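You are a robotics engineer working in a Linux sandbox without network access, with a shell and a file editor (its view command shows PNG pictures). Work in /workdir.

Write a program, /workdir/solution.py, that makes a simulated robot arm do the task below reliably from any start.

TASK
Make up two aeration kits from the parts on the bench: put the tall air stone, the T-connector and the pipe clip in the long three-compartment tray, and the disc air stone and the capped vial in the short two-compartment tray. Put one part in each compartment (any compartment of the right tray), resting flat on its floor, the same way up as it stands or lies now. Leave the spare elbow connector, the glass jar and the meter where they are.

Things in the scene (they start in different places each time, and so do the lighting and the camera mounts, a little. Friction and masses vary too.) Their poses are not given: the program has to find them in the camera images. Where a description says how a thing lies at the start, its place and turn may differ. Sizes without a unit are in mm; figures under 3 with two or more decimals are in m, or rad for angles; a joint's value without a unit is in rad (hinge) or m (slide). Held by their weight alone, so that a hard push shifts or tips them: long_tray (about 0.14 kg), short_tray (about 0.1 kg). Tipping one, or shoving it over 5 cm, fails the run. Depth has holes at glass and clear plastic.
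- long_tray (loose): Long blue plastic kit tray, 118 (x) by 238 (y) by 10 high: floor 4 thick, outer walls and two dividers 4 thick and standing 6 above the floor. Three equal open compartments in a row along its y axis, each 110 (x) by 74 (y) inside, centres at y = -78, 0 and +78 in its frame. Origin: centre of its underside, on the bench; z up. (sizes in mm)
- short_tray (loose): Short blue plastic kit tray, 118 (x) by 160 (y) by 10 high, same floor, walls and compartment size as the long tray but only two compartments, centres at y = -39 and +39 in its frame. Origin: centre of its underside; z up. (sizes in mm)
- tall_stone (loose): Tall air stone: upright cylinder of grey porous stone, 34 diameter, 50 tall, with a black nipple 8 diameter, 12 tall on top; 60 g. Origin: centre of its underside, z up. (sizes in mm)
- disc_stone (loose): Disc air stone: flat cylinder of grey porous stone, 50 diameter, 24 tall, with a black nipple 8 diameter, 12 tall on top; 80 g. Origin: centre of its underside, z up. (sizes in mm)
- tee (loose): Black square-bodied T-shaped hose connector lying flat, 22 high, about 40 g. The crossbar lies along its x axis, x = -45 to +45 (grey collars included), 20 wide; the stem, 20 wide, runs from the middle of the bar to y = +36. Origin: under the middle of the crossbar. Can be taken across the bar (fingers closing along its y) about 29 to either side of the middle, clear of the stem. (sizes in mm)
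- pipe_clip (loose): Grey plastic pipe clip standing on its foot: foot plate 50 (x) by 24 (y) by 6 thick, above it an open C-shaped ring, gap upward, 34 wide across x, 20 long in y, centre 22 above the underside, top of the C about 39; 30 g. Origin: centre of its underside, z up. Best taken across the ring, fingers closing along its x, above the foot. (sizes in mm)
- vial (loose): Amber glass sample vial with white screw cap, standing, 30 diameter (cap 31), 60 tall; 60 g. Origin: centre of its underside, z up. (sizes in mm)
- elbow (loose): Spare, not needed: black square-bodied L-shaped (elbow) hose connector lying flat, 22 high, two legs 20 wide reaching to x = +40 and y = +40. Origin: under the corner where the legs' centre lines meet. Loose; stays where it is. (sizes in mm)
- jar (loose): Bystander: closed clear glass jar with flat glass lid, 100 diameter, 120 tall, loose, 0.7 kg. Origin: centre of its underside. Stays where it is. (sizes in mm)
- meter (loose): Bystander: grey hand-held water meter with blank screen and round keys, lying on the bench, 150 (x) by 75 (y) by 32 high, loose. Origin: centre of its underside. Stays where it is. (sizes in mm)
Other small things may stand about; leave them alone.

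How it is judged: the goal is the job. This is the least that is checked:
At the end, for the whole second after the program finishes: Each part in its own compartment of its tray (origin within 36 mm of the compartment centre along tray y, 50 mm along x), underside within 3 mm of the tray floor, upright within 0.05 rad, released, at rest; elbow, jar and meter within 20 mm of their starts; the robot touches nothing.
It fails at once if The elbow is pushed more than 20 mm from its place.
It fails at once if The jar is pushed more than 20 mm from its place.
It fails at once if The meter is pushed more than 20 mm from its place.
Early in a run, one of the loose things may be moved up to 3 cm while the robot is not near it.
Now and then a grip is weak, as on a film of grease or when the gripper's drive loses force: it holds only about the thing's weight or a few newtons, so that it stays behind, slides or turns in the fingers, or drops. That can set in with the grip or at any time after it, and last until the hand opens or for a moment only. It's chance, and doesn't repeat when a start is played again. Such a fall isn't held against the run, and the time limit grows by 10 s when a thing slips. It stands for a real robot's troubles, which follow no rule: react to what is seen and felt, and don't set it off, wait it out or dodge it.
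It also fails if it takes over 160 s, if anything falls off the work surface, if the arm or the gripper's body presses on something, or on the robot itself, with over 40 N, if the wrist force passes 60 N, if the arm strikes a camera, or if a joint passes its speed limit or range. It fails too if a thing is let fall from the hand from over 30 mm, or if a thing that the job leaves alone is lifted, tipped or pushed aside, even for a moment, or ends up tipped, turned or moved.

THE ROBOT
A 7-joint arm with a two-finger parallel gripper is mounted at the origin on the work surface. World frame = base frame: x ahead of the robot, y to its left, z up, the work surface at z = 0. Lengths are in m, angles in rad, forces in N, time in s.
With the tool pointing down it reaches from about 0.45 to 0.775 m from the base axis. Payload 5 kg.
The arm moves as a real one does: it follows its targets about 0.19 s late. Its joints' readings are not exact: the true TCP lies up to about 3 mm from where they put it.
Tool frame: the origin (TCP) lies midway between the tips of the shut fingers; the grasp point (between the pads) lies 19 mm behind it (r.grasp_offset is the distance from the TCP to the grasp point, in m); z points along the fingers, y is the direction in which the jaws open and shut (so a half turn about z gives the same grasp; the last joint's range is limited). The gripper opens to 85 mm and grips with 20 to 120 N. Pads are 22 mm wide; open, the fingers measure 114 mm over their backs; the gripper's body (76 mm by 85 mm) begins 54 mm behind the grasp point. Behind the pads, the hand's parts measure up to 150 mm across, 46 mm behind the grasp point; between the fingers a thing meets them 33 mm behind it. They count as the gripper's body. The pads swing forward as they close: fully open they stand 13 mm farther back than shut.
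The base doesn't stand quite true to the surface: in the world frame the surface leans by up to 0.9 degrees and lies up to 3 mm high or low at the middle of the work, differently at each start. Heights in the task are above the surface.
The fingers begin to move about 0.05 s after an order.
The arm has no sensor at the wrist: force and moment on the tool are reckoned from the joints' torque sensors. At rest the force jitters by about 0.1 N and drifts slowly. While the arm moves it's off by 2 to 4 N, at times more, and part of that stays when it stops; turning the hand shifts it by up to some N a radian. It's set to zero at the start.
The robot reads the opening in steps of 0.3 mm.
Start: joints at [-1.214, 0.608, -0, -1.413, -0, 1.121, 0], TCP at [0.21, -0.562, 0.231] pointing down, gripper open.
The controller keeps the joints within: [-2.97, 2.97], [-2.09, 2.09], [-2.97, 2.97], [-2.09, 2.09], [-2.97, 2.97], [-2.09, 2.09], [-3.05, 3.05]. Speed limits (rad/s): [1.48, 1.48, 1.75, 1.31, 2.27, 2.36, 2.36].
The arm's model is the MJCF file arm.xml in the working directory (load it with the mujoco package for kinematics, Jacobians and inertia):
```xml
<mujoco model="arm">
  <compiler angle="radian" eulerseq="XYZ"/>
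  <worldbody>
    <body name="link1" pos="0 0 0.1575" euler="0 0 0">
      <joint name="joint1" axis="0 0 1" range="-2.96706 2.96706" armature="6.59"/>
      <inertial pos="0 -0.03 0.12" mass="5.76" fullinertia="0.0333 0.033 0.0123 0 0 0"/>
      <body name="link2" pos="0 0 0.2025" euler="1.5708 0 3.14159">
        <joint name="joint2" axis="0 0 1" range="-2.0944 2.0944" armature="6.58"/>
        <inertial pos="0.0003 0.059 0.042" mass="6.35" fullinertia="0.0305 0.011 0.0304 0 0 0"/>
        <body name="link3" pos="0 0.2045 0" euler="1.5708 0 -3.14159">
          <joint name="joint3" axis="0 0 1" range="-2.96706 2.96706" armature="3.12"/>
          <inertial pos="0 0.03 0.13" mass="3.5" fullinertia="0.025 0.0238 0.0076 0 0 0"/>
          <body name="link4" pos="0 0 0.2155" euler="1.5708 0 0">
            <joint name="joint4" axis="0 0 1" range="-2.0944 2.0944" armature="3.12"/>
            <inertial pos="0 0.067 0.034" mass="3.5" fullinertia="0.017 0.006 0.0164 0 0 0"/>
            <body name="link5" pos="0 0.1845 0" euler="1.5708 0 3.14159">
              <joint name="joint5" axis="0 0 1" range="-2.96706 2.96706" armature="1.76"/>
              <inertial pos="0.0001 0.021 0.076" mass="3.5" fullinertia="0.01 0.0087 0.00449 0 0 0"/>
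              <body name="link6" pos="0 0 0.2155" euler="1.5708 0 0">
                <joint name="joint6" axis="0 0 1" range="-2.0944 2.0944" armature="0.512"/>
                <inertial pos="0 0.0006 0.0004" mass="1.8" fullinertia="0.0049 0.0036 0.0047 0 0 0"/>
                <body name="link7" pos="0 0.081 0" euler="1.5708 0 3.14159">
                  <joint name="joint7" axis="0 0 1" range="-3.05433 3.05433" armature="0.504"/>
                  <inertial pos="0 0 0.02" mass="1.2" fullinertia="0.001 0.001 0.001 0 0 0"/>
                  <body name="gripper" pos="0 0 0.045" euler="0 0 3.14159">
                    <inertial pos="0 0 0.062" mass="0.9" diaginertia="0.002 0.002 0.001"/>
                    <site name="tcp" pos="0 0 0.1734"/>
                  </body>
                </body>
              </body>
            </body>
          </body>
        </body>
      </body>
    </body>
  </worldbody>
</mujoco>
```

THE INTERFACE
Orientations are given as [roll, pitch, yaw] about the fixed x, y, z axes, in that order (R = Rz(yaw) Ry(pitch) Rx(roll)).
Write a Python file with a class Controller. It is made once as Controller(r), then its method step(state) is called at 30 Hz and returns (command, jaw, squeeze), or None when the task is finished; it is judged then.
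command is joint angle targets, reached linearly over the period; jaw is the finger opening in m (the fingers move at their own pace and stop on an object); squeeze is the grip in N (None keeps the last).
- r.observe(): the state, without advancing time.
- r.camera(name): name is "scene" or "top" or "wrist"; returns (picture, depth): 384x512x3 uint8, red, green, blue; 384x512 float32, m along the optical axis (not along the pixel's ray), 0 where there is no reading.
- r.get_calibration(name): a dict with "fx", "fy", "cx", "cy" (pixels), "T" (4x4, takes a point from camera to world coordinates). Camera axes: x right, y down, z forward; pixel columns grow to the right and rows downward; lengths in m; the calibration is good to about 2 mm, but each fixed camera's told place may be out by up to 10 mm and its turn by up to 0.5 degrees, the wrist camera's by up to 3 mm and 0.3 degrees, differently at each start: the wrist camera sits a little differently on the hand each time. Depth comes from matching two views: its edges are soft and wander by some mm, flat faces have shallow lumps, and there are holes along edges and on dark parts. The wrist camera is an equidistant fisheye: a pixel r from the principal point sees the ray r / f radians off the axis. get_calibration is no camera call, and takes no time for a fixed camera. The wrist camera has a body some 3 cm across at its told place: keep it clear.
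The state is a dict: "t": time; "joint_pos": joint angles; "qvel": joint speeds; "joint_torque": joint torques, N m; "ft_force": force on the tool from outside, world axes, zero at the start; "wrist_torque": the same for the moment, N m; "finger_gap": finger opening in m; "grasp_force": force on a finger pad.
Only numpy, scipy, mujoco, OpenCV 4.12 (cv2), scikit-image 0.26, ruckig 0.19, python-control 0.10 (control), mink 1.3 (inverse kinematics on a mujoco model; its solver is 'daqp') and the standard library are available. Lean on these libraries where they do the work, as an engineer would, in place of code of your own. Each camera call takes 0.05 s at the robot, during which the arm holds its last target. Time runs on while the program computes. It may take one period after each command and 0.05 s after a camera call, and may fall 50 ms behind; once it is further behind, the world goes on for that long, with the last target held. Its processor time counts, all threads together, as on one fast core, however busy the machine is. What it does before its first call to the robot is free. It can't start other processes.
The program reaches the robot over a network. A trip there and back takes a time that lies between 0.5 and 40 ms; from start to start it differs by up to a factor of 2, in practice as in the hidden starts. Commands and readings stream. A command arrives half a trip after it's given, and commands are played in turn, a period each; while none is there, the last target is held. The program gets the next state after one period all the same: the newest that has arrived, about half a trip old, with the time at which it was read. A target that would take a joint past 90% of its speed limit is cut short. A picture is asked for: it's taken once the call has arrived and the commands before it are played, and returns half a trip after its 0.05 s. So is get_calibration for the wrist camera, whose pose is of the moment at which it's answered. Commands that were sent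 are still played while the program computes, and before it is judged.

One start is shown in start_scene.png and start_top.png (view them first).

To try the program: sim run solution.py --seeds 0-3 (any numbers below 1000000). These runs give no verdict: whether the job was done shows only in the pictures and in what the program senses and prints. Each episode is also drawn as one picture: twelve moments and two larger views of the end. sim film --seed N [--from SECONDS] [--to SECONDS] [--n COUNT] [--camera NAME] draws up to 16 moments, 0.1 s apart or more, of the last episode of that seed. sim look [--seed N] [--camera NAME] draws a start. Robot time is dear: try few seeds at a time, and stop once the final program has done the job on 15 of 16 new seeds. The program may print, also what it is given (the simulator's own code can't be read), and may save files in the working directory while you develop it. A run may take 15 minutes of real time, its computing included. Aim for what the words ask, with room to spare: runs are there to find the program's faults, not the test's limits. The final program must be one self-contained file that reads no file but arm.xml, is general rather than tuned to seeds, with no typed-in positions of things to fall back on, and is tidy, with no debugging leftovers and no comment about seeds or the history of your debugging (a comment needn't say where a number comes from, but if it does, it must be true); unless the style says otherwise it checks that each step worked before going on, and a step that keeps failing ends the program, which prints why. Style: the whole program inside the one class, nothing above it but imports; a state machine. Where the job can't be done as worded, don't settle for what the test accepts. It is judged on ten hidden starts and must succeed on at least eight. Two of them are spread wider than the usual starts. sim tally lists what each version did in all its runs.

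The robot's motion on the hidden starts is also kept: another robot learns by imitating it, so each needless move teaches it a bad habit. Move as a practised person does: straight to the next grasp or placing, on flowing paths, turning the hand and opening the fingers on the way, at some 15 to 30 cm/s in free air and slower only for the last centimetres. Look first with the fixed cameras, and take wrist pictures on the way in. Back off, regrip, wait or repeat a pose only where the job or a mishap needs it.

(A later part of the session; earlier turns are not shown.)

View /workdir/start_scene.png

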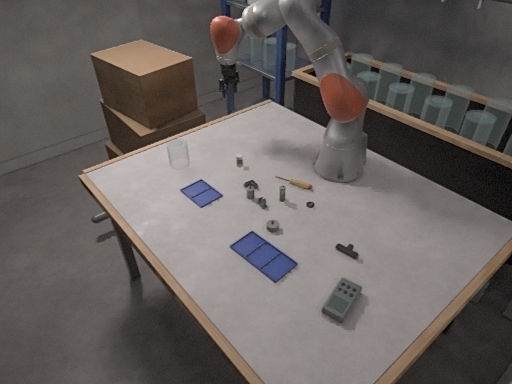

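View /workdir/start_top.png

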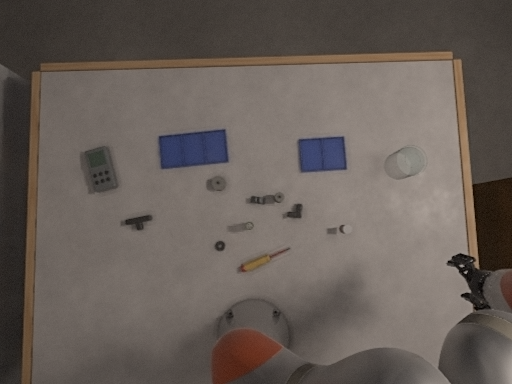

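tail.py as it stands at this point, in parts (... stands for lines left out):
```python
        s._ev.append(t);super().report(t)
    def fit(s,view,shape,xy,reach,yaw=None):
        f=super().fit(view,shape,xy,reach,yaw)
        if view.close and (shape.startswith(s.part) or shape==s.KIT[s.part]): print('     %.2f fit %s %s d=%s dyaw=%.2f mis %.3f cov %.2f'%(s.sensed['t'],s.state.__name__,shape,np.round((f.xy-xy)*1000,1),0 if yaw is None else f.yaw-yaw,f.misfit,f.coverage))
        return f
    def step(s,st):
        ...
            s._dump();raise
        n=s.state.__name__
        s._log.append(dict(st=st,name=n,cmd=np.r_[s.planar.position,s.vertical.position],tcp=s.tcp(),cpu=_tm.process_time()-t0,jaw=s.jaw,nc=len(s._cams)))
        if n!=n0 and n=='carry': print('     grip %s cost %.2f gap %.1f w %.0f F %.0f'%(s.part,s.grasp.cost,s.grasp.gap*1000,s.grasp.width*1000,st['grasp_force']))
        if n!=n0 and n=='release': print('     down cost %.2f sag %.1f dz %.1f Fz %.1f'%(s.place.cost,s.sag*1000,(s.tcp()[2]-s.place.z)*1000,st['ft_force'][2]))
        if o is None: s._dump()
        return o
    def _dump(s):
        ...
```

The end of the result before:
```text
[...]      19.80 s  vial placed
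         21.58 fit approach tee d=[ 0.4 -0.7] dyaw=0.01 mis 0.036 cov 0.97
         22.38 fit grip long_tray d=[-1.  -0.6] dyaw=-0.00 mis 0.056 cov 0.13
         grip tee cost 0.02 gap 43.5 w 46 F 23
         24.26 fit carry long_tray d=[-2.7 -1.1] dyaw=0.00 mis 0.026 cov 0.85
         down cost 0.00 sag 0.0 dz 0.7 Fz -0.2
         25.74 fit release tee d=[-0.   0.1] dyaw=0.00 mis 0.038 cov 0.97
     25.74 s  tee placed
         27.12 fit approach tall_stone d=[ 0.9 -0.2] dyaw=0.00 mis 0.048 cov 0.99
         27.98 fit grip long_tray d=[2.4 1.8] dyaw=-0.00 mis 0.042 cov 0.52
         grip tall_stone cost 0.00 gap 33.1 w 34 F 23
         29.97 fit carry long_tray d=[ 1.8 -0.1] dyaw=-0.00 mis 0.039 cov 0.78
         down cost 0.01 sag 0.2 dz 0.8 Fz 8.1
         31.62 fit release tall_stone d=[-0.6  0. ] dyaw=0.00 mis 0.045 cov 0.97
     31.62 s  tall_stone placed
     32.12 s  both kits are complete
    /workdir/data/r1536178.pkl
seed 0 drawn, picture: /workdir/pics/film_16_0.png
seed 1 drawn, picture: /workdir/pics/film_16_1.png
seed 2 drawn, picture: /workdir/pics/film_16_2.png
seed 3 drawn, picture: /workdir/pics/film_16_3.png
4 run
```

```bash
cd /workdir; python pl.py data/r1536035.pkl 13 31
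python - <<'E'
from rp import *
c=replay('data/r1534961.pkl');print(c.jar,c.things['tee'])
a=col(c.obstacles())
c=replay('data/r1534961.pkl',1.5);print(c.jar,c.things['tee'])
cv2.imwrite('a.png',cv2.resize(np.vstack([a,col(c.obstacles())]),None,fx=2,fy=2))
E
```

View /workdir/p.png

View /workdir/a.png

View /workdir/pics/film_16_1.png

```text
  8.28 s  disc_stone placed
 13.19 s  vial placed
 20.01 s  tall_stone placed
 25.86 s  pipe_clip placed
 25.93 s  giving up: no room to grasp tee
[0.562  0.4969] namespace(shape='tee', xy=array([0.4857, 0.1334]), yaw=np.float64(2.8197674685000105), misfit=np.float32(0.041454237), coverage=np.float32(0.9924563))
[0.568  0.4943] namespace(shape='tee', xy=array([0.4917, 0.1349]), yaw=np.float64(2.8197674685000105), misfit=np.float32(0.041454237), coverage=np.float32(0.9924563))
```

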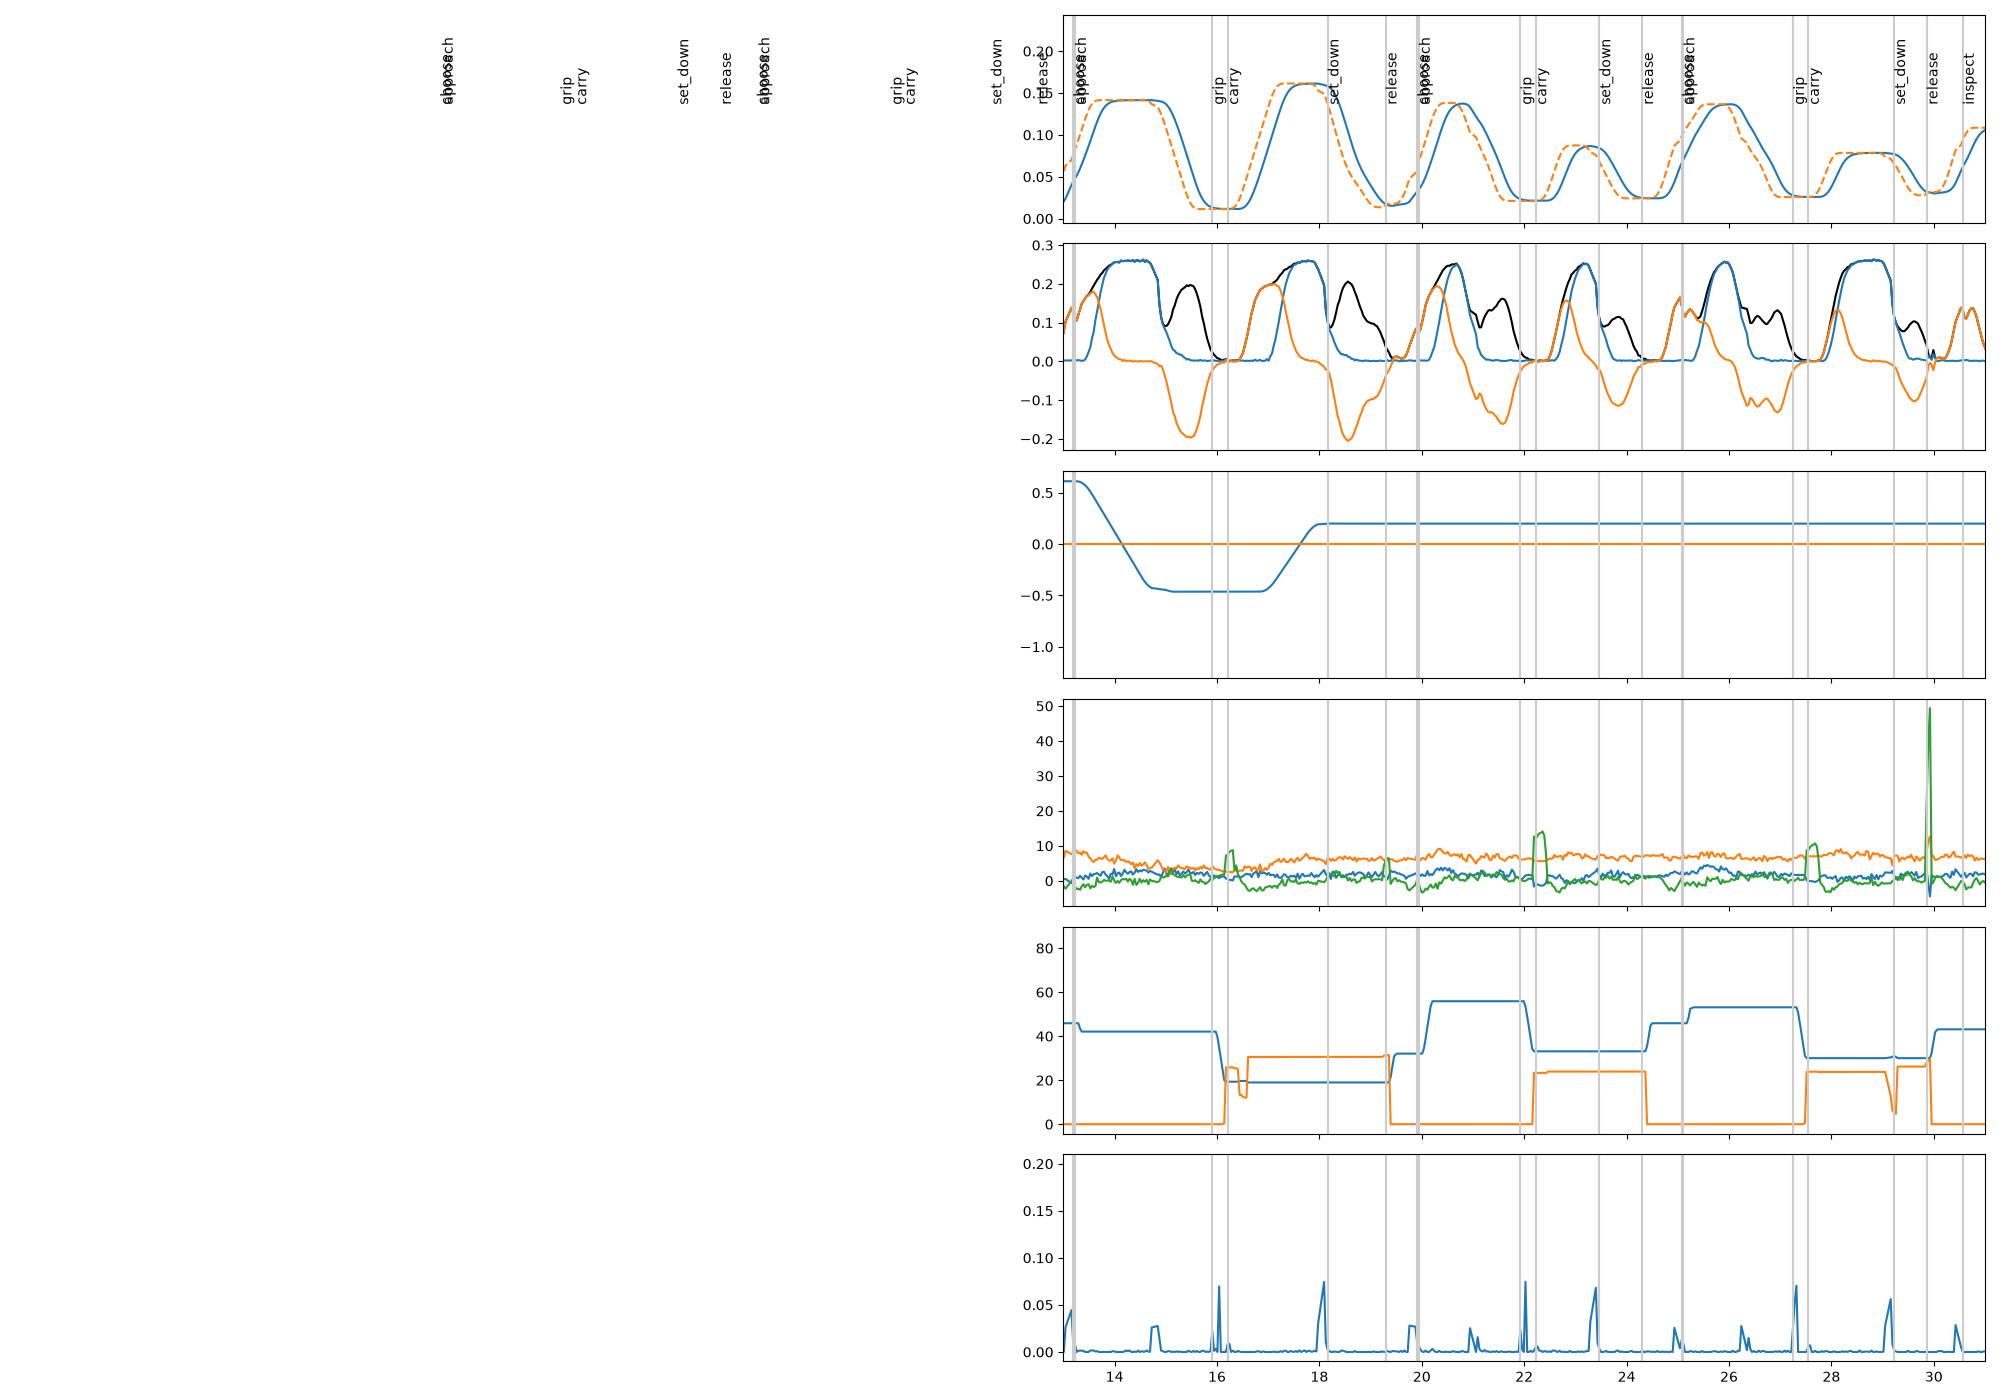

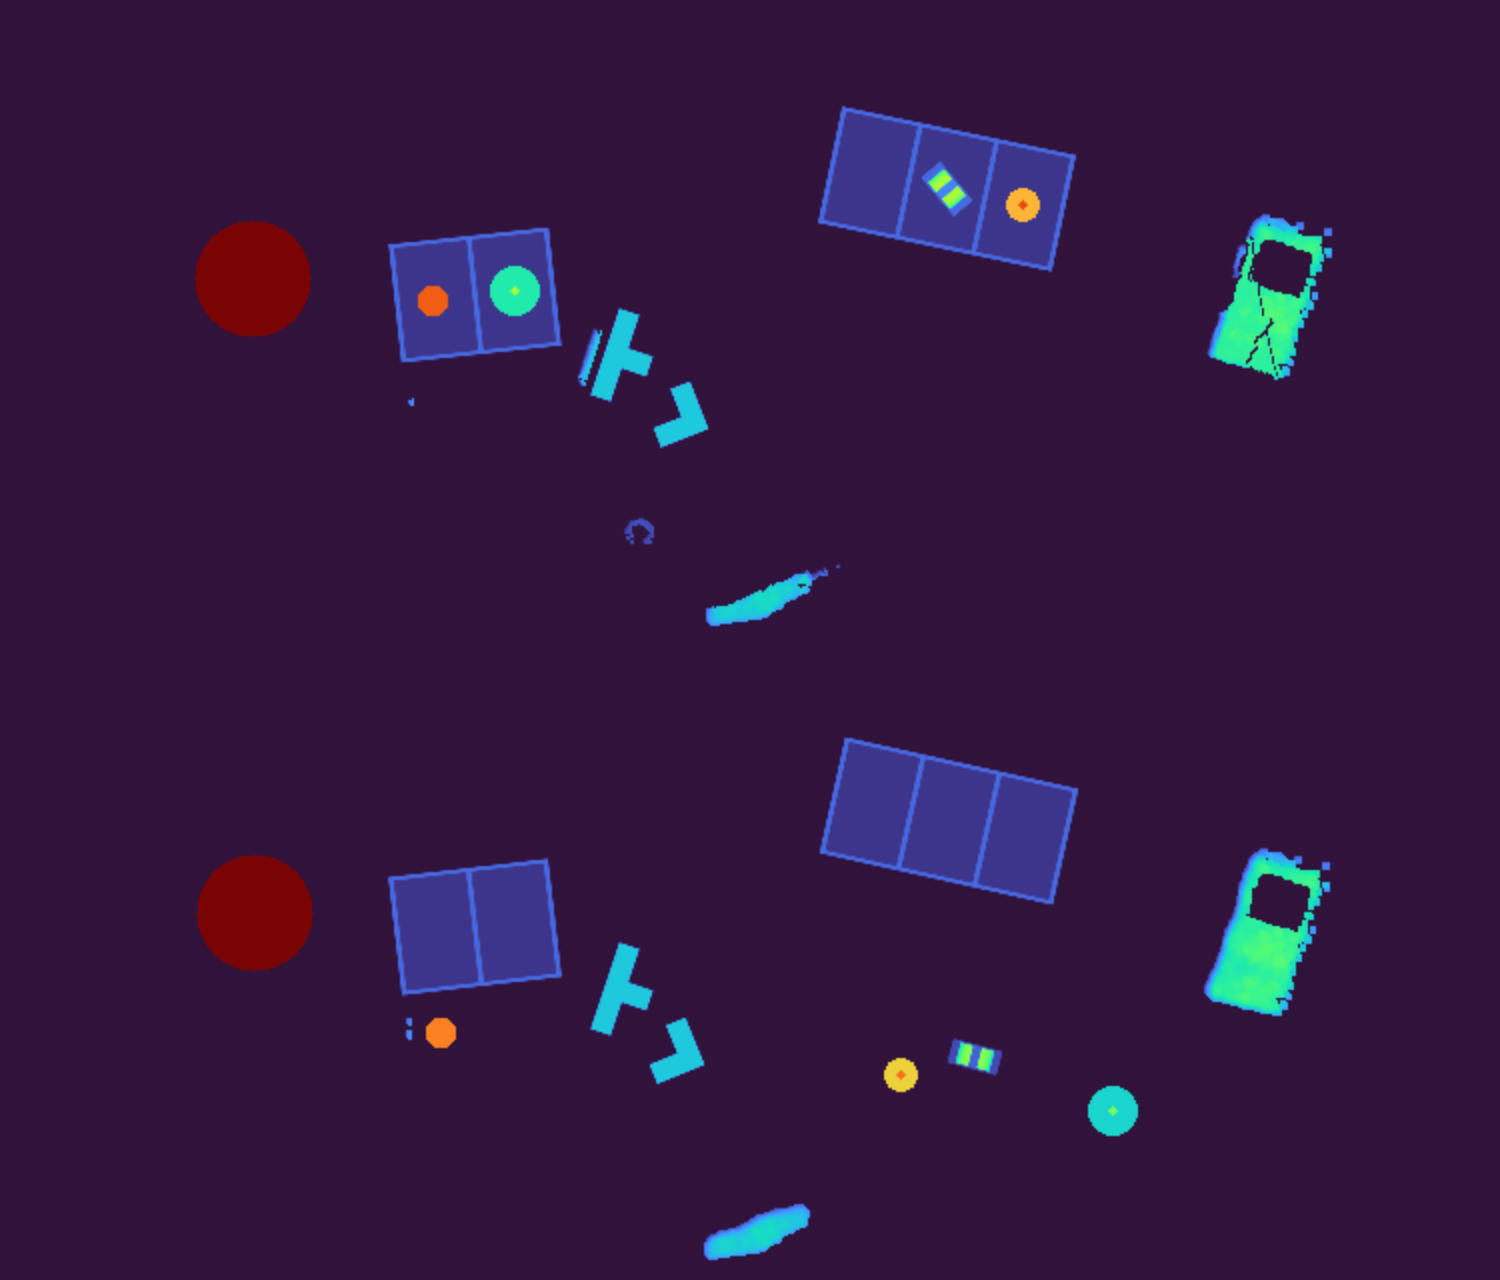

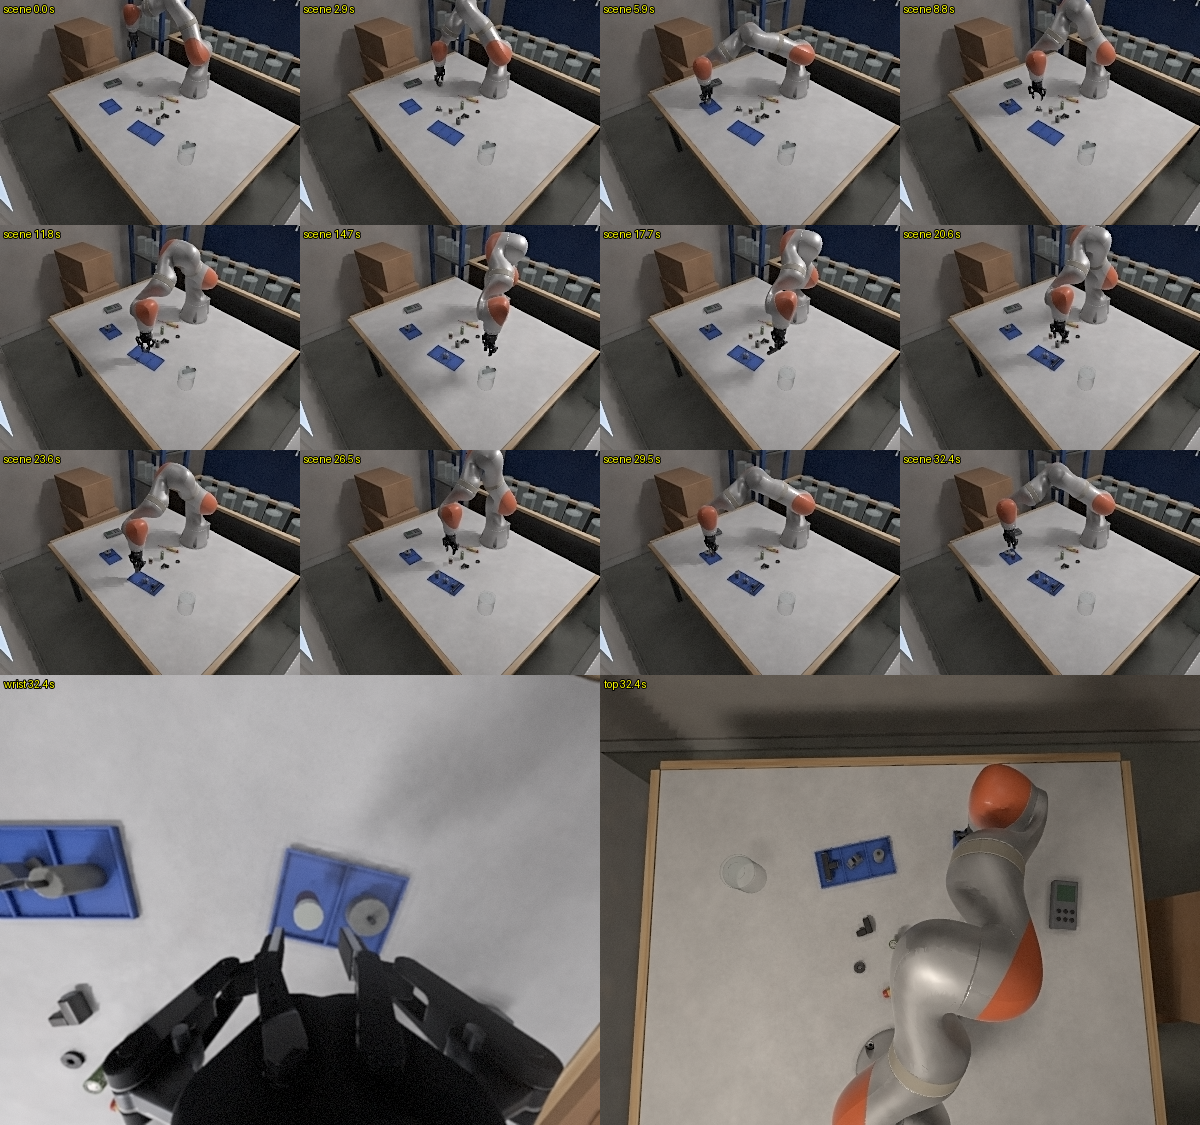

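```bash
cd /workdir; cp solution.py v1_solution.py; cat > sec.py <<'E'
import re
def sec(start,end,new):
    s=open('solution.py').read();assert s.count(start)==1,start
    i=s.index(start);j=s.index(end,i);open('solution.py','w').write(s[:i]+new+s[j:])
E
python - <<'E'
from ed import ed
from sec import sec
sec('    """Puts five','    DT =','''    """Puts five parts into two kit trays.

    Each state is a generator that yields once per control period and returns the name of the next:

        survey -> choose -> approach -> grip -> carry -> set_down -> release -> choose ... -> inspect

    A mishap leads to search, which finds the part again; a step that keeps failing leads to stop.
    Pictures are turned into height maps over the bench, in which things are found by matching
    their known shapes. A hand pose is (x, y, yaw, tilt), with the height z kept apart.
    """

''')
ed('PLANAR_SPEED, TURN_SPEED, VERTICAL_SPEED = 0.26, 1.5, 0.2','PLANAR_SPEED, TURN_SPEED, VERTICAL_SPEED, TOUCH_SPEED = 0.26, 1.5, 0.2, 0.022',
'MAX_TRIES = 5','MAX_TRIES = 6')
sec('    # Radius of the footprint','    def __init__','''    # Radius of the footprint, and the turn after which the shape repeats (0: round).
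    SHAPES = {"tall_stone": (0.017, 0), "disc_stone": (0.025, 0), "vial": (0.016, 0),
              "tee": (0.047, 2 * np.pi), "elbow": (0.042, 2 * np.pi), "pipe_clip": (0.028, np.pi),
              "long_tray": (0.133, np.pi), "short_tray": (0.1, np.pi),
              "fallen tall_stone": (0.037, 2 * np.pi), "fallen vial": (0.034, 2 * np.pi),
              "fallen pipe_clip": (0.034, 2 * np.pi)}
    # A fallen part has its top towards +x of its shape. The centre of its underside is here:
    FALLEN_BASE = {"fallen tall_stone": (-0.025, 0, 0.017), "fallen vial": (-0.03, 0, 0.015),
                   "fallen pipe_clip": (-0.022, 0, 0.012)}
    # Grasps in the shape's frame: x, y, hand yaw (None: any), width, fingertip heights, extra cost.
    GRASPS = {"tall_stone": [(0, 0, None, 0.034, (0.022, 0.034), 0)],
              "vial": [(0, 0, None, 0.031, (0.025, 0.038), 0)],
              "disc_stone": [(0, 0, None, 0.05, (0.008, 0.013), 0)],
              "pipe_clip": [(0, 0, np.pi / 2, 0.034, (0.011, 0.015), 0), (0, 0, 0, 0.02, (0.013, 0.024), 0.7)],
              "tee": [(0, 0.012, 0, 0.045, (0.01, 0.013), 0), (0.029, 0, 0, 0.02, (0.01, 0.013), 0.7),
                      (-0.029, 0, 0, 0.02, (0.01, 0.013), 0.7)],
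              "fallen tall_stone": [(0, 0, 0, 0.034, (0.012, 0.017), 0)],
              "fallen vial": [(0, 0, 0, 0.03, (0.012, 0.016), 0)],
              "fallen pipe_clip": [(-0.002, 0, 0, 0.034, (0.012, 0.017), 0)]}
    MARGINS = (0.002, 0.004, 0.006, 0.01, 0.014)
    BLOCKED = 20.0
    MARGIN_COSTS = np.array([BLOCKED, 2.0, 1.0, 0.4, 0.15, 0.0])    # by the number of margins kept

''')
ed('''        self.registered = False
''','''        self.top_error = None
''','''        self.rays = {}
''','','self.part = self.grasp = self.view = None','self.part = self.grasp = self.place = self.view = None\n        self.intended = {}\n        self.sag = 0.0')
s=open('solution.py').read().replace('self.rays["wrist"]','self.wrist_rays');open('solution.py','w').write(s)
sec('    def choose(self)','    # ------------------------------------------------------------------ motion','''    def choose(self):
        """Pick the next part that the hand has room to take. One that has had a mishap comes first."""
        if not self.todo:
            return "inspect"
        order = sorted(self.best_order(), key=lambda name: name != self.part)
        for self.part in [*order, order[0]]:    # if all seem blocked, have a closer look at the first
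            self.grasp = self.plan_grasp()
            yield
            if self.grasp.cost < self.BLOCKED:
                break
        self.tries[self.part] += 1
        if self.tries[self.part] <= self.MAX_TRIES:
            return "approach"
        self.report(f"giving up: {self.part} failed {self.MAX_TRIES} times")
        return "stop"

    def approach(self):
        """Move in over the part, correct the grasp from a wrist picture and go down."""
        part, tilted = self.things[self.part], self.grasp.pose[3] != 0
        self.jaw = self.grasp.opening
        body = self.hand(self.jaw, sides=tilted or self.planar.position[3] != 0)
        height = self.ground(part.xy) + self.top(part) + 0.075
        for _ in self.travel(self.grasp.pose, self.obstacles(), body, height):
            if self.planar.left < 0.1 and self.started if tilted else self.in_sight(part):
                break
            yield
        if not tilted:    # a tilted hand has a poor view, and comes straight from a search
            self.view = self.wrist_view()
            self.bench = self.view.bench
            yield
            if not self.relocate(self.part, self.view):
                self.report(f"{self.part} is not where it was")
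                return "search"
            if self.top_error is None:
                self.register(self.things[self.part].xy - part.xy)
            yield
            self.absorb(self.view)
            self.grasp = self.plan_grasp(self.grasp)
        if self.grasp.cost >= self.BLOCKED:
            self.report(f"no room to grasp {self.part}")
            return "choose"
        yield
        self.jaw = self.grasp.opening
        yield from self.line_up(self.grasp.pose, self.obstacles(), self.hand(self.jaw, sides=self.grasp.pose[3] != 0))
        if (yield from self.descend(self.grasp.z, 0.0, 0.002)):
            self.report(f"the fingers met something on the way to {self.part}")
            return "search"
        return "grip"

    def grip(self):
        """Close on the part, and meanwhile update the other things in the last picture."""
        self.jaw = 0.0
        others = [name for name in self.things if name != self.part and name not in self.slots]
        deadline, last_gap = self.sensed["t"] + 0.9, np.inf
        while self.sensed["t"] < deadline:
            gap = self.sensed["finger_gap"]
            if not self.grip_is_weak() and last_gap - gap < 0.0005:
                break
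            last_gap = gap
            if others:
                self.relocate(others.pop(), self.view, coverage=0.7)
            yield
        self.grasp.gap = self.sensed["finger_gap"]
        if abs(self.grasp.gap - self.grasp.width) > 0.006:
            self.report(f"missed {self.part}: the fingers closed to {self.grasp.gap * 1000:.0f} mm")
            return "search"
        if self.grip_is_weak():
            self.report(f"the grip on {self.part} is weak")
            self.tries[self.part] += 1
            if self.tries[self.part] < self.MAX_TRIES:
                yield from self.open_to(self.grasp.opening)
                return "grip"
        return "carry"

    def carry(self):
        """Take the part to its compartment, correcting the place from a wrist picture."""
        self.place = self.plan_place()
        if self.place.cost >= self.BLOCKED:
            self.report(f"giving up: no room to set {self.part} down")
            return "stop"
        yield
        part, tray = self.things[self.part], self.KIT[self.part]
        self.sag = 0.0
        height = max(self.grasp.z, self.place.z - self.FLOOR) + 0.05
        top = self.ground(part.xy) + self.profiles[part.shape].max() * (0.7 if "stone" in part.shape else 0.9)
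        for _ in self.travel(self.place.pose, self.obstacles(self.part), self.load(), height, 0.025, top):
            if self.dropped():
                return "search"
            if self.distance_to(self.place.pose) < 0.05 and self.turn_to(self.place.pose) < 0.4 and self.started:
                break
            yield
        view = self.wrist_view()
        self.bench = view.bench
        self.sag = self.measure_sag(view)
        yield
        if not self.relocate(tray, view, coverage=0.12):
            self.report(f"{tray} is hidden; using its last known place")
        yield
        if self.dropped():
            return "search"
        self.absorb(view)
        self.place = self.plan_place(self.place)
        yield
        yield from self.line_up(self.place.pose, self.obstacles(self.part), self.load(), 0.015 + self.sag)
        return "set_down"

    def set_down(self):
        """Lower the part onto the tray floor, slowly where it may touch."""
        for _ in self.descend(self.place.z, 0.013 + self.sag, 0.001):
            if self.dropped():
                return "search"
            yield
        return "release"

    def release(self):
        """Let go, rise, and check on the way up that the part stands in its compartment."""
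        part = self.things[self.part]
        part.shape, part.xy, part.yaw = self.place.shape, self.place.xy, self.place.yaw
        yield from self.open_to(self.place.opening)
        if part.shape in self.FALLEN_BASE or self.place.pose[3] != 0:
            return "search"
        top = self.ground(part.xy) + self.top(part)
        self.move_vertical(max(top + 0.045, 0.1))
        while self.vertical.position[0] < top + 0.01:
            yield
        view = self.wrist_view()
        yield
        if not self.relocate(self.part, view, reach=0.02, misfit=0.22) or not self.tick_off():
            self.report(f"{self.part} is not standing where it was put")
            return "search"
        yield
        return "choose"

    def search(self):
        """After a mishap: open the hand, rise, and look for the part until it is seen at rest."""
        spot, yaw = self.tcp()[:2], self.planar.position[2]
        self.brake()
        yield from self.open_to(max(self.grasp.width + 0.012, self.sensed["finger_gap"]))
        if self.part in self.slots:
            spot = self.things[self.part].xy
            del self.slots[self.part]
            self.todo.append(self.part)
        back, height, last = 0.0, 0.13, None
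        for _ in range(2 * self.MAX_TRIES):
            yield from self.look_at(spot, yaw, back, height)
            self.view = self.wrist_view()
            self.bench = self.view.bench
            for tray in self.COMPARTMENTS:
                self.relocate(tray, self.view, coverage=0.3)
            found = self.recognise(self.view)
            yield
            if found is None:
                last = None
                lump = self.new_lump(self.top_view())
                if lump is not None and dist(lump, spot) > 0.04:
                    spot, back = lump, 0.03
                else:
                    back, height = (back + 0.07) % 0.21, 0.2
            elif dist(found.xy, self.tcp()[:2]) < 0.1 and (found.shape == self.part or last and dist(found.xy, last.xy) < 0.003):
                self.things[self.part] = found
                self.absorb(self.view)
                self.tick_off()
                return "choose"
            else:    # it lies far off, or may still be rolling
                if dist(found.xy, self.tcp()[:2]) > 0.05:
                    spot, back, height = found.xy, 0.02, 0.13
                last = found
        self.report(f"giving up: cannot find {self.part} in a pose that the hand can put right")
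        return "stop"

    def inspect(self):
        """A last look, with the cameras as they stand, at whether all parts are still in place."""
        while not self.at_rest():
            yield
        views = [self.wrist_view(), self.top_view()]
        for name in self.slots:
            part = self.things[name]
            seen = [view for view in views if self.window(view.known, part.xy, 12).mean() > 0.7]
            if seen and all(self.fit(view, name, part.xy, 0.016, part.yaw).misfit > 0.35 for view in seen):
                self.report(f"{name} has been disturbed")
                self.part = name
                self.tries[name] += 1
                return "search" if self.tries[name] <= self.MAX_TRIES else "stop"
        self.report("both kits are complete")

    def stop(self):
        self.brake()
        while not self.at_rest():
            yield

    def grip_is_weak(self):
        return self.sensed["grasp_force"] < 0.6 * self.SQUEEZE

    def dropped(self):
        if self.sensed["finger_gap"] > self.grasp.gap - 0.008:
            return False
        self.report(f"{self.part} slipped out of the hand")
        return True

    def tick_off(self):
        """Count the part as placed if it stands wholly on the floor of a free compartment of its tray."""
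        part, tray = self.things[self.part], self.things[self.KIT[self.part]]
        outline = part.xy + self.turned(self.footprint(part.shape)[:, :2], part.yaw)
        for slot in self.free_slots(self.part):
            inside = np.abs(self.turned(outline - self.slot_centre(self.part, slot), -tray.yaw)) < [0.053, 0.035]
            if part.shape == self.part and inside.all():
                self.slots[self.part] = slot
                self.todo.remove(self.part)
                self.report(f"{self.part} placed")
                return True
        return False

''')
ed('''    def retarget(axes, goal, speed, acceleration):
        """Send the axes smoothly to a new goal, or to a halt if there is none."""''','''    def retarget(axes, goal, speed, acceleration):
        """Send the axes smoothly to a new goal or, if there is none, bring them to the given speed."""''',
'''        task.max_velocity, task.max_acceleration = speed, acceleration
        task.max_jerk = 7 * np.array(acceleration)
''','''        task.max_acceleration, task.max_jerk = acceleration, 7 * np.array(acceleration)
''','''ruckig.ControlInterface.Velocity
        else:
            task.target_position = goal''','''ruckig.ControlInterface.Velocity
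            task.target_velocity = speed
        else:
            task.target_position, task.max_velocity = goal, speed''',
'[0.9 if speed == self.VERTICAL_SPEED else 0.5]','[0.9]',
'None, [1.0, 1.0, 3.0, 3.0], [1.2','None, [0.0] * 4, [1.2','None, [1.0], [1.2]','None, [0.0], [1.2]',
'''        self.pace = 1.0
''','''        self.pace = 1.0
        self.started = False
''')
sec('    def travel(self','    def open_to','''    def cross(self, pose, obstacles, body, height, clearance, straight_up):
        """Rise and set off towards a pose, clear of the obstacles. Returns the height to come down to."""
        self.started = False
        way, safe = self.safe_heights(pose, obstacles, body, 0.012)
        wide = self.safe_heights(pose, obstacles, body, 0.036)[1].max()    # a thing may have been moved
        cruise = max(height, wide + clearance)
        lift_off = min(max(safe[way > way[0] - 0.04].max(), straight_up), cruise - 0.001)
        if self.vertical.position[0] + 0.2 * min(self.vertical.velocity[0], 0) < cruise:
            self.move_vertical(cruise)
        while self.vertical.position[0] < (max(wide, lift_off) if self.vertical.left > 0.55 else lift_off):
            yield
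        self.move_planar(pose)
        self.started = True
        if self.vertical.position[0] > cruise:
            glide = (self.vertical.position[0] - cruise) / max(self.planar.left - 0.2, 0.1)
            self.move_vertical(cruise, np.clip(glide, 0.03, self.VERTICAL_SPEED))
        while self.planar.left > 0.35:
            yield
        return safe[way < 0.04].max() + clearance

    def travel(self, pose, obstacles, body, height, clearance=0.018, straight_up=-np.inf):
        """Rise, cross and start down again in one arc. Runs until the caller leaves it."""
        self.move_vertical((yield from self.cross(pose, obstacles, body, height, clearance, straight_up)))
        while True:
            yield

    def look_at(self, spot, yaw, back, height):
        """Bring the open hand to rest over a spot, drawn back so that the spot lies under the camera."""
        xy = spot - self.turned([back, 0], yaw)
        xy *= np.clip(np.hypot(*xy), self.INNER_RADIUS, 0.77) / np.hypot(*xy)
        yaws = self.hand_yaws(xy, yaw, np.pi)
        pose = np.array([*xy, yaws[np.argmin(np.abs(yaws - self.planar.position[2]))], 0.0])
        body = self.hand(0.085, sides=self.planar.position[3] != 0)
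        clear = self.ground(xy) + 0.075
        for _ in self.cross(pose, self.obstacles(self.part), body, self.ground(xy) + height, 0.018, clear):
            yield
        self.jaw = 0.085
        settled = self.sensed["t"] + 0.4
        while self.planar.left > 0 or self.vertical.left > 0 or self.sensed["t"] < settled:
            yield

    def line_up(self, pose, obstacles, body, clearance=0.008):
        """Correct the hand's place, staying clear of the obstacles until it is nearly right."""
        def error():
            return np.linalg.norm((pose - self.planar.position) * [1, 1, 0.04, 0.1])

        if error() > 0.006:
            safe = self.safe_heights(pose, obstacles, body, 0.01)[1].max() + clearance
            self.move_vertical(safe)
            while self.vertical.position[0] < safe - 0.004:
                yield
        self.move_planar(pose)
        deadline = self.sensed["t"] + 0.6
        while error() > 0.006 or (self.sensed["finger_gap"] < self.jaw - 0.006 and self.sensed["t"] < deadline):
            yield

    def descend(self, z, slow_zone, within):
        """Go down to z, at touching speed in the slow zone. Stops and returns True on meeting something."""
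        self.move_vertical(z)
        phase = "fast" if slow_zone else "last"
        free, deadline = self.sensed["ft_force"][2], self.sensed["t"] + 6.0
        while self.tcp()[2] > z + within and self.sensed["t"] < deadline:
            push, speed = self.sensed["ft_force"][2] - free, -self.vertical.velocity[0]
            if push > (5 if self.tcp()[2] < z + slow_zone else 10):
                self.vertical = self.axes([self.tcp()[2] + 0.001])
                return True
            free += 0.03 * push
            braking = speed * (0.09 + speed / 1.8)
            # A part may slide in a weak grip, and so touch early.
            if phase == "fast" and (self.vertical.position[0] < z + slow_zone + braking or self.grip_is_weak()):
                self.retarget(self.vertical, None, [-self.TOUCH_SPEED], [0.9])
                phase = "slowing"
            elif phase == "slowing" and self.vertical.left == 0:
                self.move_vertical(z, self.TOUCH_SPEED)
                phase = "last"
            yield
        return False

''')
sec('    def compartment_of','    def hand_yaws','')
sec('    def plan_grasp','    @staticmethod\n    def pad_retreat','''    def cheapest(self, options):
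        """The cheapest option. One with a tilted hand must also be shown to be within the arm's reach."""
        options.sort(key=lambda option: option.cost)
        for option in options[:20]:
            if option.pose[3] == 0 or self.reachable(option.pose, option.z):
                return option
            option.cost += self.BLOCKED
        return next((option for option in options if option.pose[3] == 0), options[0])

    def reachable(self, pose, z):
        """Whether the arm can follow the way to a pose, and down to z."""
        arm, start = mink.Configuration(self.model, self.arm.q), self.planar.position
        for share in [*np.linspace(0.1, 1, 10), None]:
            way = pose if share is None else start + share * (pose - start)
            point = [*way[:2], z if share is None else z + 0.08]
            self.solve_ik(arm, point, way, 4)
            if np.linalg.norm(self.tool_frame(arm.q)[:3, 3] - point) > 0.001:
                return False
            if Rotation.from_matrix(self.orientation(way).T @ self.tool_frame(arm.q)[:3, :3]).magnitude() > 0.02:
                return False
        return True

    def plan_grasp(self, earlier=None):
        """The grasp with the best mix of room round the hand and little turning.

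        A fallen part is taken with the hand leaning towards its top, so that a quarter turn stands it up.
        Where that cannot be done it is taken from above, to be laid in its compartment first.
        """
        part = self.things[self.part]
        fallen = part.shape in self.FALLEN_BASE
        room = self.grown_obstacles(part.xy, fallen)
        start = self.planar.position[2] if earlier is None else earlier.pose[2]
        options = []
        for (x, y, yaw, width, tips, extra), lean in itertools.product(self.GRASPS[part.shape],
                                                                      (0.8, 0.65, 0.0) if fallen else (0.0,)):
            xy = part.xy + self.turned([x, y], part.yaw)
            yaws = self.hand_yaws(xy, start, np.pi / 12) if yaw is None else self.hand_yaws(xy, part.yaw + yaw, np.pi)
            poses = np.array([[*xy, each, lean and lean * np.cos(each - part.yaw)] for each in yaws])
            base = extra + self.turn_cost(poses, start, 0.15 if earlier is None else 0.8) + 3.0 * (fallen and not lean)
            for tip, (play, tight) in itertools.product(tips, ((0.022, 0.0), (0.013, 0.5))):
                height = self.support(part.xy) + tip - self.pad_retreat(width) - 0.005 * (fallen and not lean)
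                costs = self.room_cost(room, poses, height, self.hand(width + play, width, sides=lean > 0))
                for pose, cost in zip(poses, costs + base + tight + 0.4 * (tip > tips[0])):
                    options.append(SimpleNamespace(cost=cost, pose=pose, z=self.ground(xy) + height, width=width,
                                                   opening=width + play))
        grasp = self.cheapest(options)

        # The shape in which the part will be set down, and that shape's frame as seen from the tool.
        grasp.shape = self.part if grasp.pose[3] else part.shape
        axes = Rotation.from_euler("z", part.yaw).as_matrix()
        origin = np.array([*part.xy, self.ground(part.xy) + self.support(part.xy)])
        if grasp.pose[3]:
            origin, axes = origin + axes @ self.FALLEN_BASE[part.shape], axes[:, [1, 2, 0]]
        tool = self.orientation(grasp.pose)
        grasp.axes, grasp.origin = tool.T @ axes, tool.T @ (origin - [*grasp.pose[:2], grasp.z])
        return grasp

    def plan_place(self, earlier=None):
        """The compartment and hand pose for setting the held part down."""
        grasp, tray = self.grasp, self.things[self.KIT[self.part]]
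        start = self.planar.position[2] if earlier is None else earlier.pose[2]
        wanted = self.intended[self.part] if earlier is None else earlier.slot
        tilt = grasp.pose[3] - np.sign(grasp.pose[3]) * np.pi / 2
        level = self.orientation([0, 0, 0, tilt])
        heading = level @ grasp.axes[:, 0]
        heading = np.arctan2(heading[1], heading[0])    # the part's yaw less the hand's
        middle = level @ (grasp.origin + grasp.axes @ [0, 0.012 * (self.part == "tee"), 0])
        opening, height = grasp.width + 0.012, self.FLOOR - middle[2]
        options = []
        for slot in self.free_slots(self.part) if earlier is None else [wanted]:
            centre = self.slot_centre(self.part, slot)
            if self.part == "tee" or grasp.shape in self.FALLEN_BASE:
                yaws = self.hand_yaws(centre, tray.yaw - heading, np.pi)
            else:
                yaws = self.hand_yaws(centre, start, np.pi / 6 if tilt else np.pi / 12)
            poses = np.array([[*centre - self.turned(middle[:2], yaw), yaw, tilt] for yaw in yaws])
            body = self.hand(opening, grasp.width, sides=tilt != 0)
            costs = self.room_cost(self.grown_obstacles(centre, tilt != 0), poses, height, body)
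            costs += self.turn_cost(poses, start, 0.15 if earlier is None else 0.8) + 0.8 * (slot != wanted)
            for pose, cost in zip(poses, costs):
                yaw = pose[2] + heading
                if grasp.shape in self.FALLEN_BASE and self.turned(centre, -yaw)[0] > 0:
                    cost += 3.0    # with its top away from the base, the hand could not lean over it
                xy = pose[:2] + self.turned((level @ grasp.origin)[:2], pose[2])
                options.append(SimpleNamespace(cost=cost, pose=pose, z=self.ground(centre) + height, slot=slot,
                                               opening=opening, shape=grasp.shape, xy=xy, yaw=yaw))
        return self.cheapest(options)

''')
sec('    def hand(self','    def obstacles','''    def hand(self, gap, closes_to=None, sides=False):
        """Points, in the tool frame, on the forward faces of the hand's parts, and on their sides if asked."""
        inner = gap if closes_to is None else closes_to
        back, half = self.pad_retreat(inner), gap / 2
        eye_x, eye_y, eye_z = self.mount[:3, 3]
        # Extent in x, in y and behind the TCP, and the spacing of the points.
        boxes = [(-0.02, 0.02, -0.066, 0.066, 0.066, 0.11, 0.008),
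                 (-0.038, 0.038, -0.043, 0.043, 0.072, 0.15, 0.009),
                 (0.03, eye_x + 0.02, eye_y - 0.025, eye_y + 0.025, -eye_z - 0.02, -eye_z + 0.03, 0.012),
                 (-0.055, 0.055, -0.055, 0.055, 0.15, 0.21, 0.016)]
        if sides:
            boxes.append((-0.075, 0.075, -0.075, 0.075, 0.21, 0.38, 0.03))
        for side in (-1, 1):
            boxes += [(-0.011, 0.011, side * (inner / 2 + 0.002), side * (half + 0.0145), back, back + 0.042, 0.004),
                      (-0.018, 0.018, side * inner / 2, side * (half + 0.033), back + 0.042, 0.07, 0.008)]
        faces = []
        for *limits, spacing in boxes:
            xs, ys, depths = (np.linspace(a, b, int(abs(b - a) / spacing) + 2) for a, b in np.reshape(limits, (3, 2)))
            faces.append(np.meshgrid(xs, ys, -depths[:1]))
            if sides:
                faces.append(np.meshgrid(xs[[0, -1]], ys, -depths))
        return np.vstack([np.stack(face, -1).reshape(-1, 3) for face in faces])

    def footprint(self, shape):
        """Points on a shape's underside, in its own frame."""
        image = self.profiles[shape]
        xy = (np.argwhere(image[::3, ::3] > 0) * 3 - len(image) // 2) * 0.001
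        return np.c_[xy, np.zeros(len(xy))]

    def load(self):
        """Points, in the tool frame, on the hand and on the underside of the part in it."""
        grasp = self.grasp
        return np.vstack([self.hand(grasp.width, sides=grasp.pose[3] != 0),
                          self.footprint(grasp.shape) @ grasp.axes.T + grasp.origin])

''')
ed('''    def grown_obstacles(self, xy):
        """The obstacles round a place, grown by each of the margins."""
        half = 70
        near = self.window(self.obstacles(self.part), xy, half)
''','''    def grown_obstacles(self, xy, wide):
        """The obstacles round a place, grown by each of the margins."""
        half = 170 if wide else 70
        i, j = self.cell(xy)
        near = np.pad(self.obstacles(self.part), half)[i:i + 2 * half + 1, j:j + 2 * half + 1]
''','0.003), -1.0))','0.003), 0.0))',
'''        elif shape == "elbow":''','''        elif shape == "fallen tall_stone":
            height = box(-25, 25, -17, 17) * (17 + arc(17, y)) + box(26, 37, -4, 4) * (17 + arc(4, y))
        elif shape == "fallen vial":
            height = box(-30, 30, -15, 15) * (15 + arc(15.5, y))
        elif shape == "fallen pipe_clip":
            ring = (radius <= 17.5) & (radius >= 11.5) & ((x < 0) | (abs(y) > 4))
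            height = np.maximum(21 * ring, 24 * box(-22, -16, -25, 25))
        elif shape == "elbow":''',
'''        if len(view.between) < 50:
            return 0.0
        expected = self.grasp.tip - self.profiles[self.part].max()
''','''        if len(view.between) < 50 or self.grasp.pose[3] != 0:
            return 0.004
        expected = self.grasp.origin[2] - self.profiles[self.grasp.shape].max()
''',
'''        depth = (depths.sum(0)''','''        if self.top_error is not None:
            lens["T"] = lens["T"].copy()
            lens["T"][:2, 3] += self.top_error
        depth = (depths.sum(0)''',
'''        self.registered = True
        if np.linalg.norm(shift) < 0.022:    # more than that means that the part itself has moved
''','''        self.top_error = np.zeros(2)
        if np.linalg.norm(shift) < 0.022:    # more than that means that the part itself has moved
            self.top_error = shift
''',
'''        ahead = at_fingertips > -0.005 and np.hypot(x, y) < 0.08 and z < 0.13
        return ahead or (self.distance_to(self.grasp.pose) < 0.015 and self.turn_to(self.grasp.pose) < 0.3)''',
'''        ahead = at_fingertips > -0.005 and np.hypot(x, y) < 0.08 and z < 0.13
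        arrived = self.distance_to(self.grasp.pose) < 0.015 or self.at_rest()
        return self.started and self.turn_to(self.grasp.pose) < 0.5 and (ahead or arrived)''',
'''        if found.misfit > 0.1 and name == self.part:
            found = self.fit(view, thing.shape, thing.xy, reach)
        if found.misfit > misfit or found.coverage < coverage:
''','''        if found.misfit > misfit and name == self.part and self.SHAPES[thing.shape][1]:
            found = self.fit(view, thing.shape, thing.xy, reach)
        if not self.convincing(found, coverage, misfit):
''',
'''    def register(self''','''    @staticmethod
    def convincing(found, coverage, misfit):
        if found.shape == "fallen vial":    # only its cap shows in the depth
            coverage, misfit = coverage / 4, misfit + 0.08
        return found.misfit < misfit and found.coverage > coverage

    def recognise(self, view):
        """The part, standing or fallen, among the lumps in a view that are not other things."""
        others = [thing.xy for name, thing in self.things.items() if name != self.part and name not in self.COMPARTMENTS]
        shapes = [shape for shape in self.GRASPS if shape.endswith(self.part)]
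        fits = [self.fit(view, shape, xy, 0.034) for xy, top in self.blobs(view) for shape in shapes
                if min(dist(xy, other) for other in others) > 0.02 and 0.6 < top / self.profiles[shape].max() < 1.5]
        fits = [found for found in fits if self.convincing(found, 0.5, 0.2)]
        return min(fits, key=lambda found: found.misfit, default=None)

    def new_lump(self, view):
        """Where a view shows a lump that is not on the map, if anywhere."""
        mapped = cv2.dilate(self.obstacles(self.part), np.ones((15, 15)))
        lumps = [(top - self.lookup(mapped, xy), tuple(xy)) for xy, top in self.blobs(view)]
        excess, xy = max(lumps, default=(0, None))
        return np.array(xy) if excess > 0.012 else None

    def register(self''',
'''        known = view.known.copy()
        if view.holding:
            cv2.circle(known.view(np.uint8), self.cell(view.tool[:2, 3])[::-1].tolist(), 35, 0, -1)
        np.copyto(self.clutter, view.height * raised, where=known)
''','''        trusted = np.full(self.MAP_SHAPE, not view.close, np.uint8)
        cv2.circle(trusted, self.cell(view.camera[:2, 3])[::-1].tolist(), round(0.2 / self.CELL), 1, -1)
        if view.holding:
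            cv2.circle(trusted, self.cell(view.tool[:2, 3])[::-1].tolist(), round(0.08 / self.CELL), 0, -1)
        np.copyto(self.clutter, view.height * raised, where=view.known & (trusted > 0))
''',
'''        for thing in self.things.values():
            self.erase(thing, 0.006 if view.close else 0.016)''','''        for name, thing in self.things.items():
            self.erase(thing, 0.008 if view.close else 0.016)''',
'''            footprint = cv2.dilate(self.template(thing.shape, thing.yaw), np.ones((size, size))) > 0
''','''            footprint = cv2.dilate(np.pad(self.template(thing.shape, thing.yaw), 4), np.ones((size, size))) > 0
''',
'''            self.erase(thing, 0.008 if view.close else 0.016)''','''            self.erase(thing, 0.008 if view.close else 0.016)''',
'for name, thing in self.things.items():\n            self.erase','for thing in self.things.values():\n            self.erase',
'box(-10, 10, 0, 36)','box(-10, 10, 0, 35)',
)
E
python - <<'E'
s=open('/workdir/tail.py').read()
s=s.replace("if view.close and (shape.startswith(s.part) or shape==s.KIT[s.part]):","if s.part and (s.part in shape or shape==s.KIT[s.part] or s.state.__name__=='inspect') and s.state.__name__!='grip' and (f.misfit>(.12 if view.close else .2) or f.coverage<.25 or np.linalg.norm(f.xy-xy)>.008 or s.state.__name__=='search'):")
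s=s.replace("if n!=n0 and n=='carry': print","if n!=n0 and n=='carry' and (s.grasp.cost>.6 or s.grasp.pose[3]): print")
s=s.replace("if n!=n0 and n=='release': print","if n!=n0 and n=='release' and (s.place.cost>.6 or s.sag>.003 or s.tcp()[2]-s.place.z>.002): print")
s=s.replace("        if o is None:","""        w=n in('carry','set_down') and st['grasp_force']<14
        if w!=getattr(s,'_w',False): print('     %.2f weak=%s %s F %.1f gap %.1f z %.3f'%(st['t'],w,n,st['grasp_force'],st['finger_gap']*1000,s.tcp()[2]))
        s._w=w
        if o is None:""")
open('/workdir/tail.py','w').write(s)
E
python off.py | grep -v '^ ' | head -2; bash go.sh 0,2,4,5
```

```text
data/g0_18816.pkl [0.739 0.018 0.009 0.001] [  74.03   -11.795 -141.743] [ 0.501 -0.472] disc_stone 0.12541331465208413
data/g1_18848.pkl [0.654 0.016 0.008 0.001] [  71.364  -11.445 -141.733] [0.54  0.503] pipe_clip 0.011970732609179422
seed 0: ran (34.54 s, 0.41 s of it while the program computed)
  peaks (forces smoothed over 0.04 s; joint_speed as a share of its limit): {'wrist_N': 55.49, 'joint_speed': 0.73}
  printed:
      8.09 s  disc_stone placed
     13.04 s  vial placed
         15.29 fit approach tall_stone d=[2.  8.6] dyaw=0.00 mis 0.021 cov 0.98
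     19.89 s  tall_stone placed
     25.61 s  pipe_clip placed
         27.66 fit approach tee d=[10.3 13.1] dyaw=-0.00 mis 0.035 cov 0.96
         grip tee cost 0.72 gap 19.3 w 20 F 26
     32.23 s  tee placed
         32.89 fit inspect pipe_clip d=[2.2 0.7] dyaw=-0.05 mis 0.151 cov 0.93
     32.89 s  both kits are complete
    /workdir/data/r1572105.pkl
seed 2: ran (34.38 s, 0.4 s of it while the program computed)
  peaks (forces smoothed over 0.04 s; joint_speed as a share of its limit): {'wrist_N': 21.74, 'joint_speed': 0.65}
  printed:
         3.50 fit approach disc_stone d=[-10.4   1.4] dyaw=0.00 mis 0.022 cov 0.98
      8.37 s  disc_stone placed
     14.09 s  tee placed
     20.01 s  vial placed
     26.63 s  tall_stone placed
     32.17 s  pipe_clip placed
         32.77 fit inspect tee d=[2.4 2.2] dyaw=-0.01 mis 0.215 cov 0.95
     32.77 s  both kits are complete
    /workdir/data/r1573178.pkl
seed 4: ran (38.36 s, 0.36 s of it while the program computed)
  peaks (forces smoothed over 0.04 s; joint_speed as a share of its limit): {'wrist_N': 47.18, 'joint_speed': 0.67}
  printed:
         2.23 fit approach disc_stone d=[8.5 2.1] dyaw=0.00 mis 0.021 cov 0.99
         grip disc_stone cost 0.80 gap 49.0 w 50 F 23
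         3.96 weak=True carry F 7.2 gap 49.7 z 0.014
         4.03 weak=False carry F 26.1 gap 48.6 z 0.017
         down cost 0.05 sag 3.1 dz 2.9 Fz 29.4
      8.90 s  disc_stone placed
     14.06 s  vial placed
         20.03 fit carry long_tray d=[-7.3 17. ] dyaw=-0.00 mis 0.023 cov 0.87
     21.85 s  tall_stone placed
         24.63 weak=True carry F 11.6 gap 33.8 z 0.011
         29.96 weak=False release F 6.6 gap 33.8 z 0.016
     30.64 s  pipe_clip placed
     36.03 s  tee placed
         36.70 fit inspect vial d=[7.9 2.3] dyaw=0.00 mis 0.087 cov 0.89
     36.70 s  both kits are complete
    /workdir/data/r1573117.pkl
seed 5: ran (37.48 s, 0.45 s of it while the program computed)
  peaks (forces smoothed over 0.04 s; joint_speed as a share of its limit): {'wrist_N': 29.06, 'joint_speed': 0.69}
  printed:
         7.12 weak=True set_down F 13.6 gap 49.0 z 0.005
         7.16 weak=False release F 13.8 gap 49.0 z 0.005
      7.83 s  disc_stone placed
     13.88 s  tee placed
     19.32 s  tall_stone placed
         20.96 fit approach pipe_clip d=[ 17.1 -17.4] dyaw=-0.01 mis 0.054 cov 0.96
         22.59 weak=True carry F 10.7 gap 33.8 z 0.011
     22.99 s  pipe_clip slipped out of the hand
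         22.99 weak=False search F 0.0 gap 21.0 z 0.047
         23.99 fit search long_tray d=[2.4 0.4] dyaw=-0.00 mis 0.052 cov 0.78
         23.99 fit search pipe_clip d=[ 9.9 -5. ] dyaw=0.00 mis 0.041 cov 0.97
         23.99 fit search pipe_clip d=[-10.3   3.8] dyaw=0.00 mis 0.041 cov 0.97
     29.00 s  pipe_clip placed
     35.33 s  vial placed
     35.87 s  both kits are complete
    /workdir/data/r1573541.pkl
seed 0 drawn, picture: /workdir/pics/film_20_0.png
seed 2 drawn, picture: /workdir/pics/film_20_2.png
seed 4 drawn, picture: /workdir/pics/film_20_4.png
seed 5 drawn, picture: /workdir/pics/film_20_5.png
4 run
```

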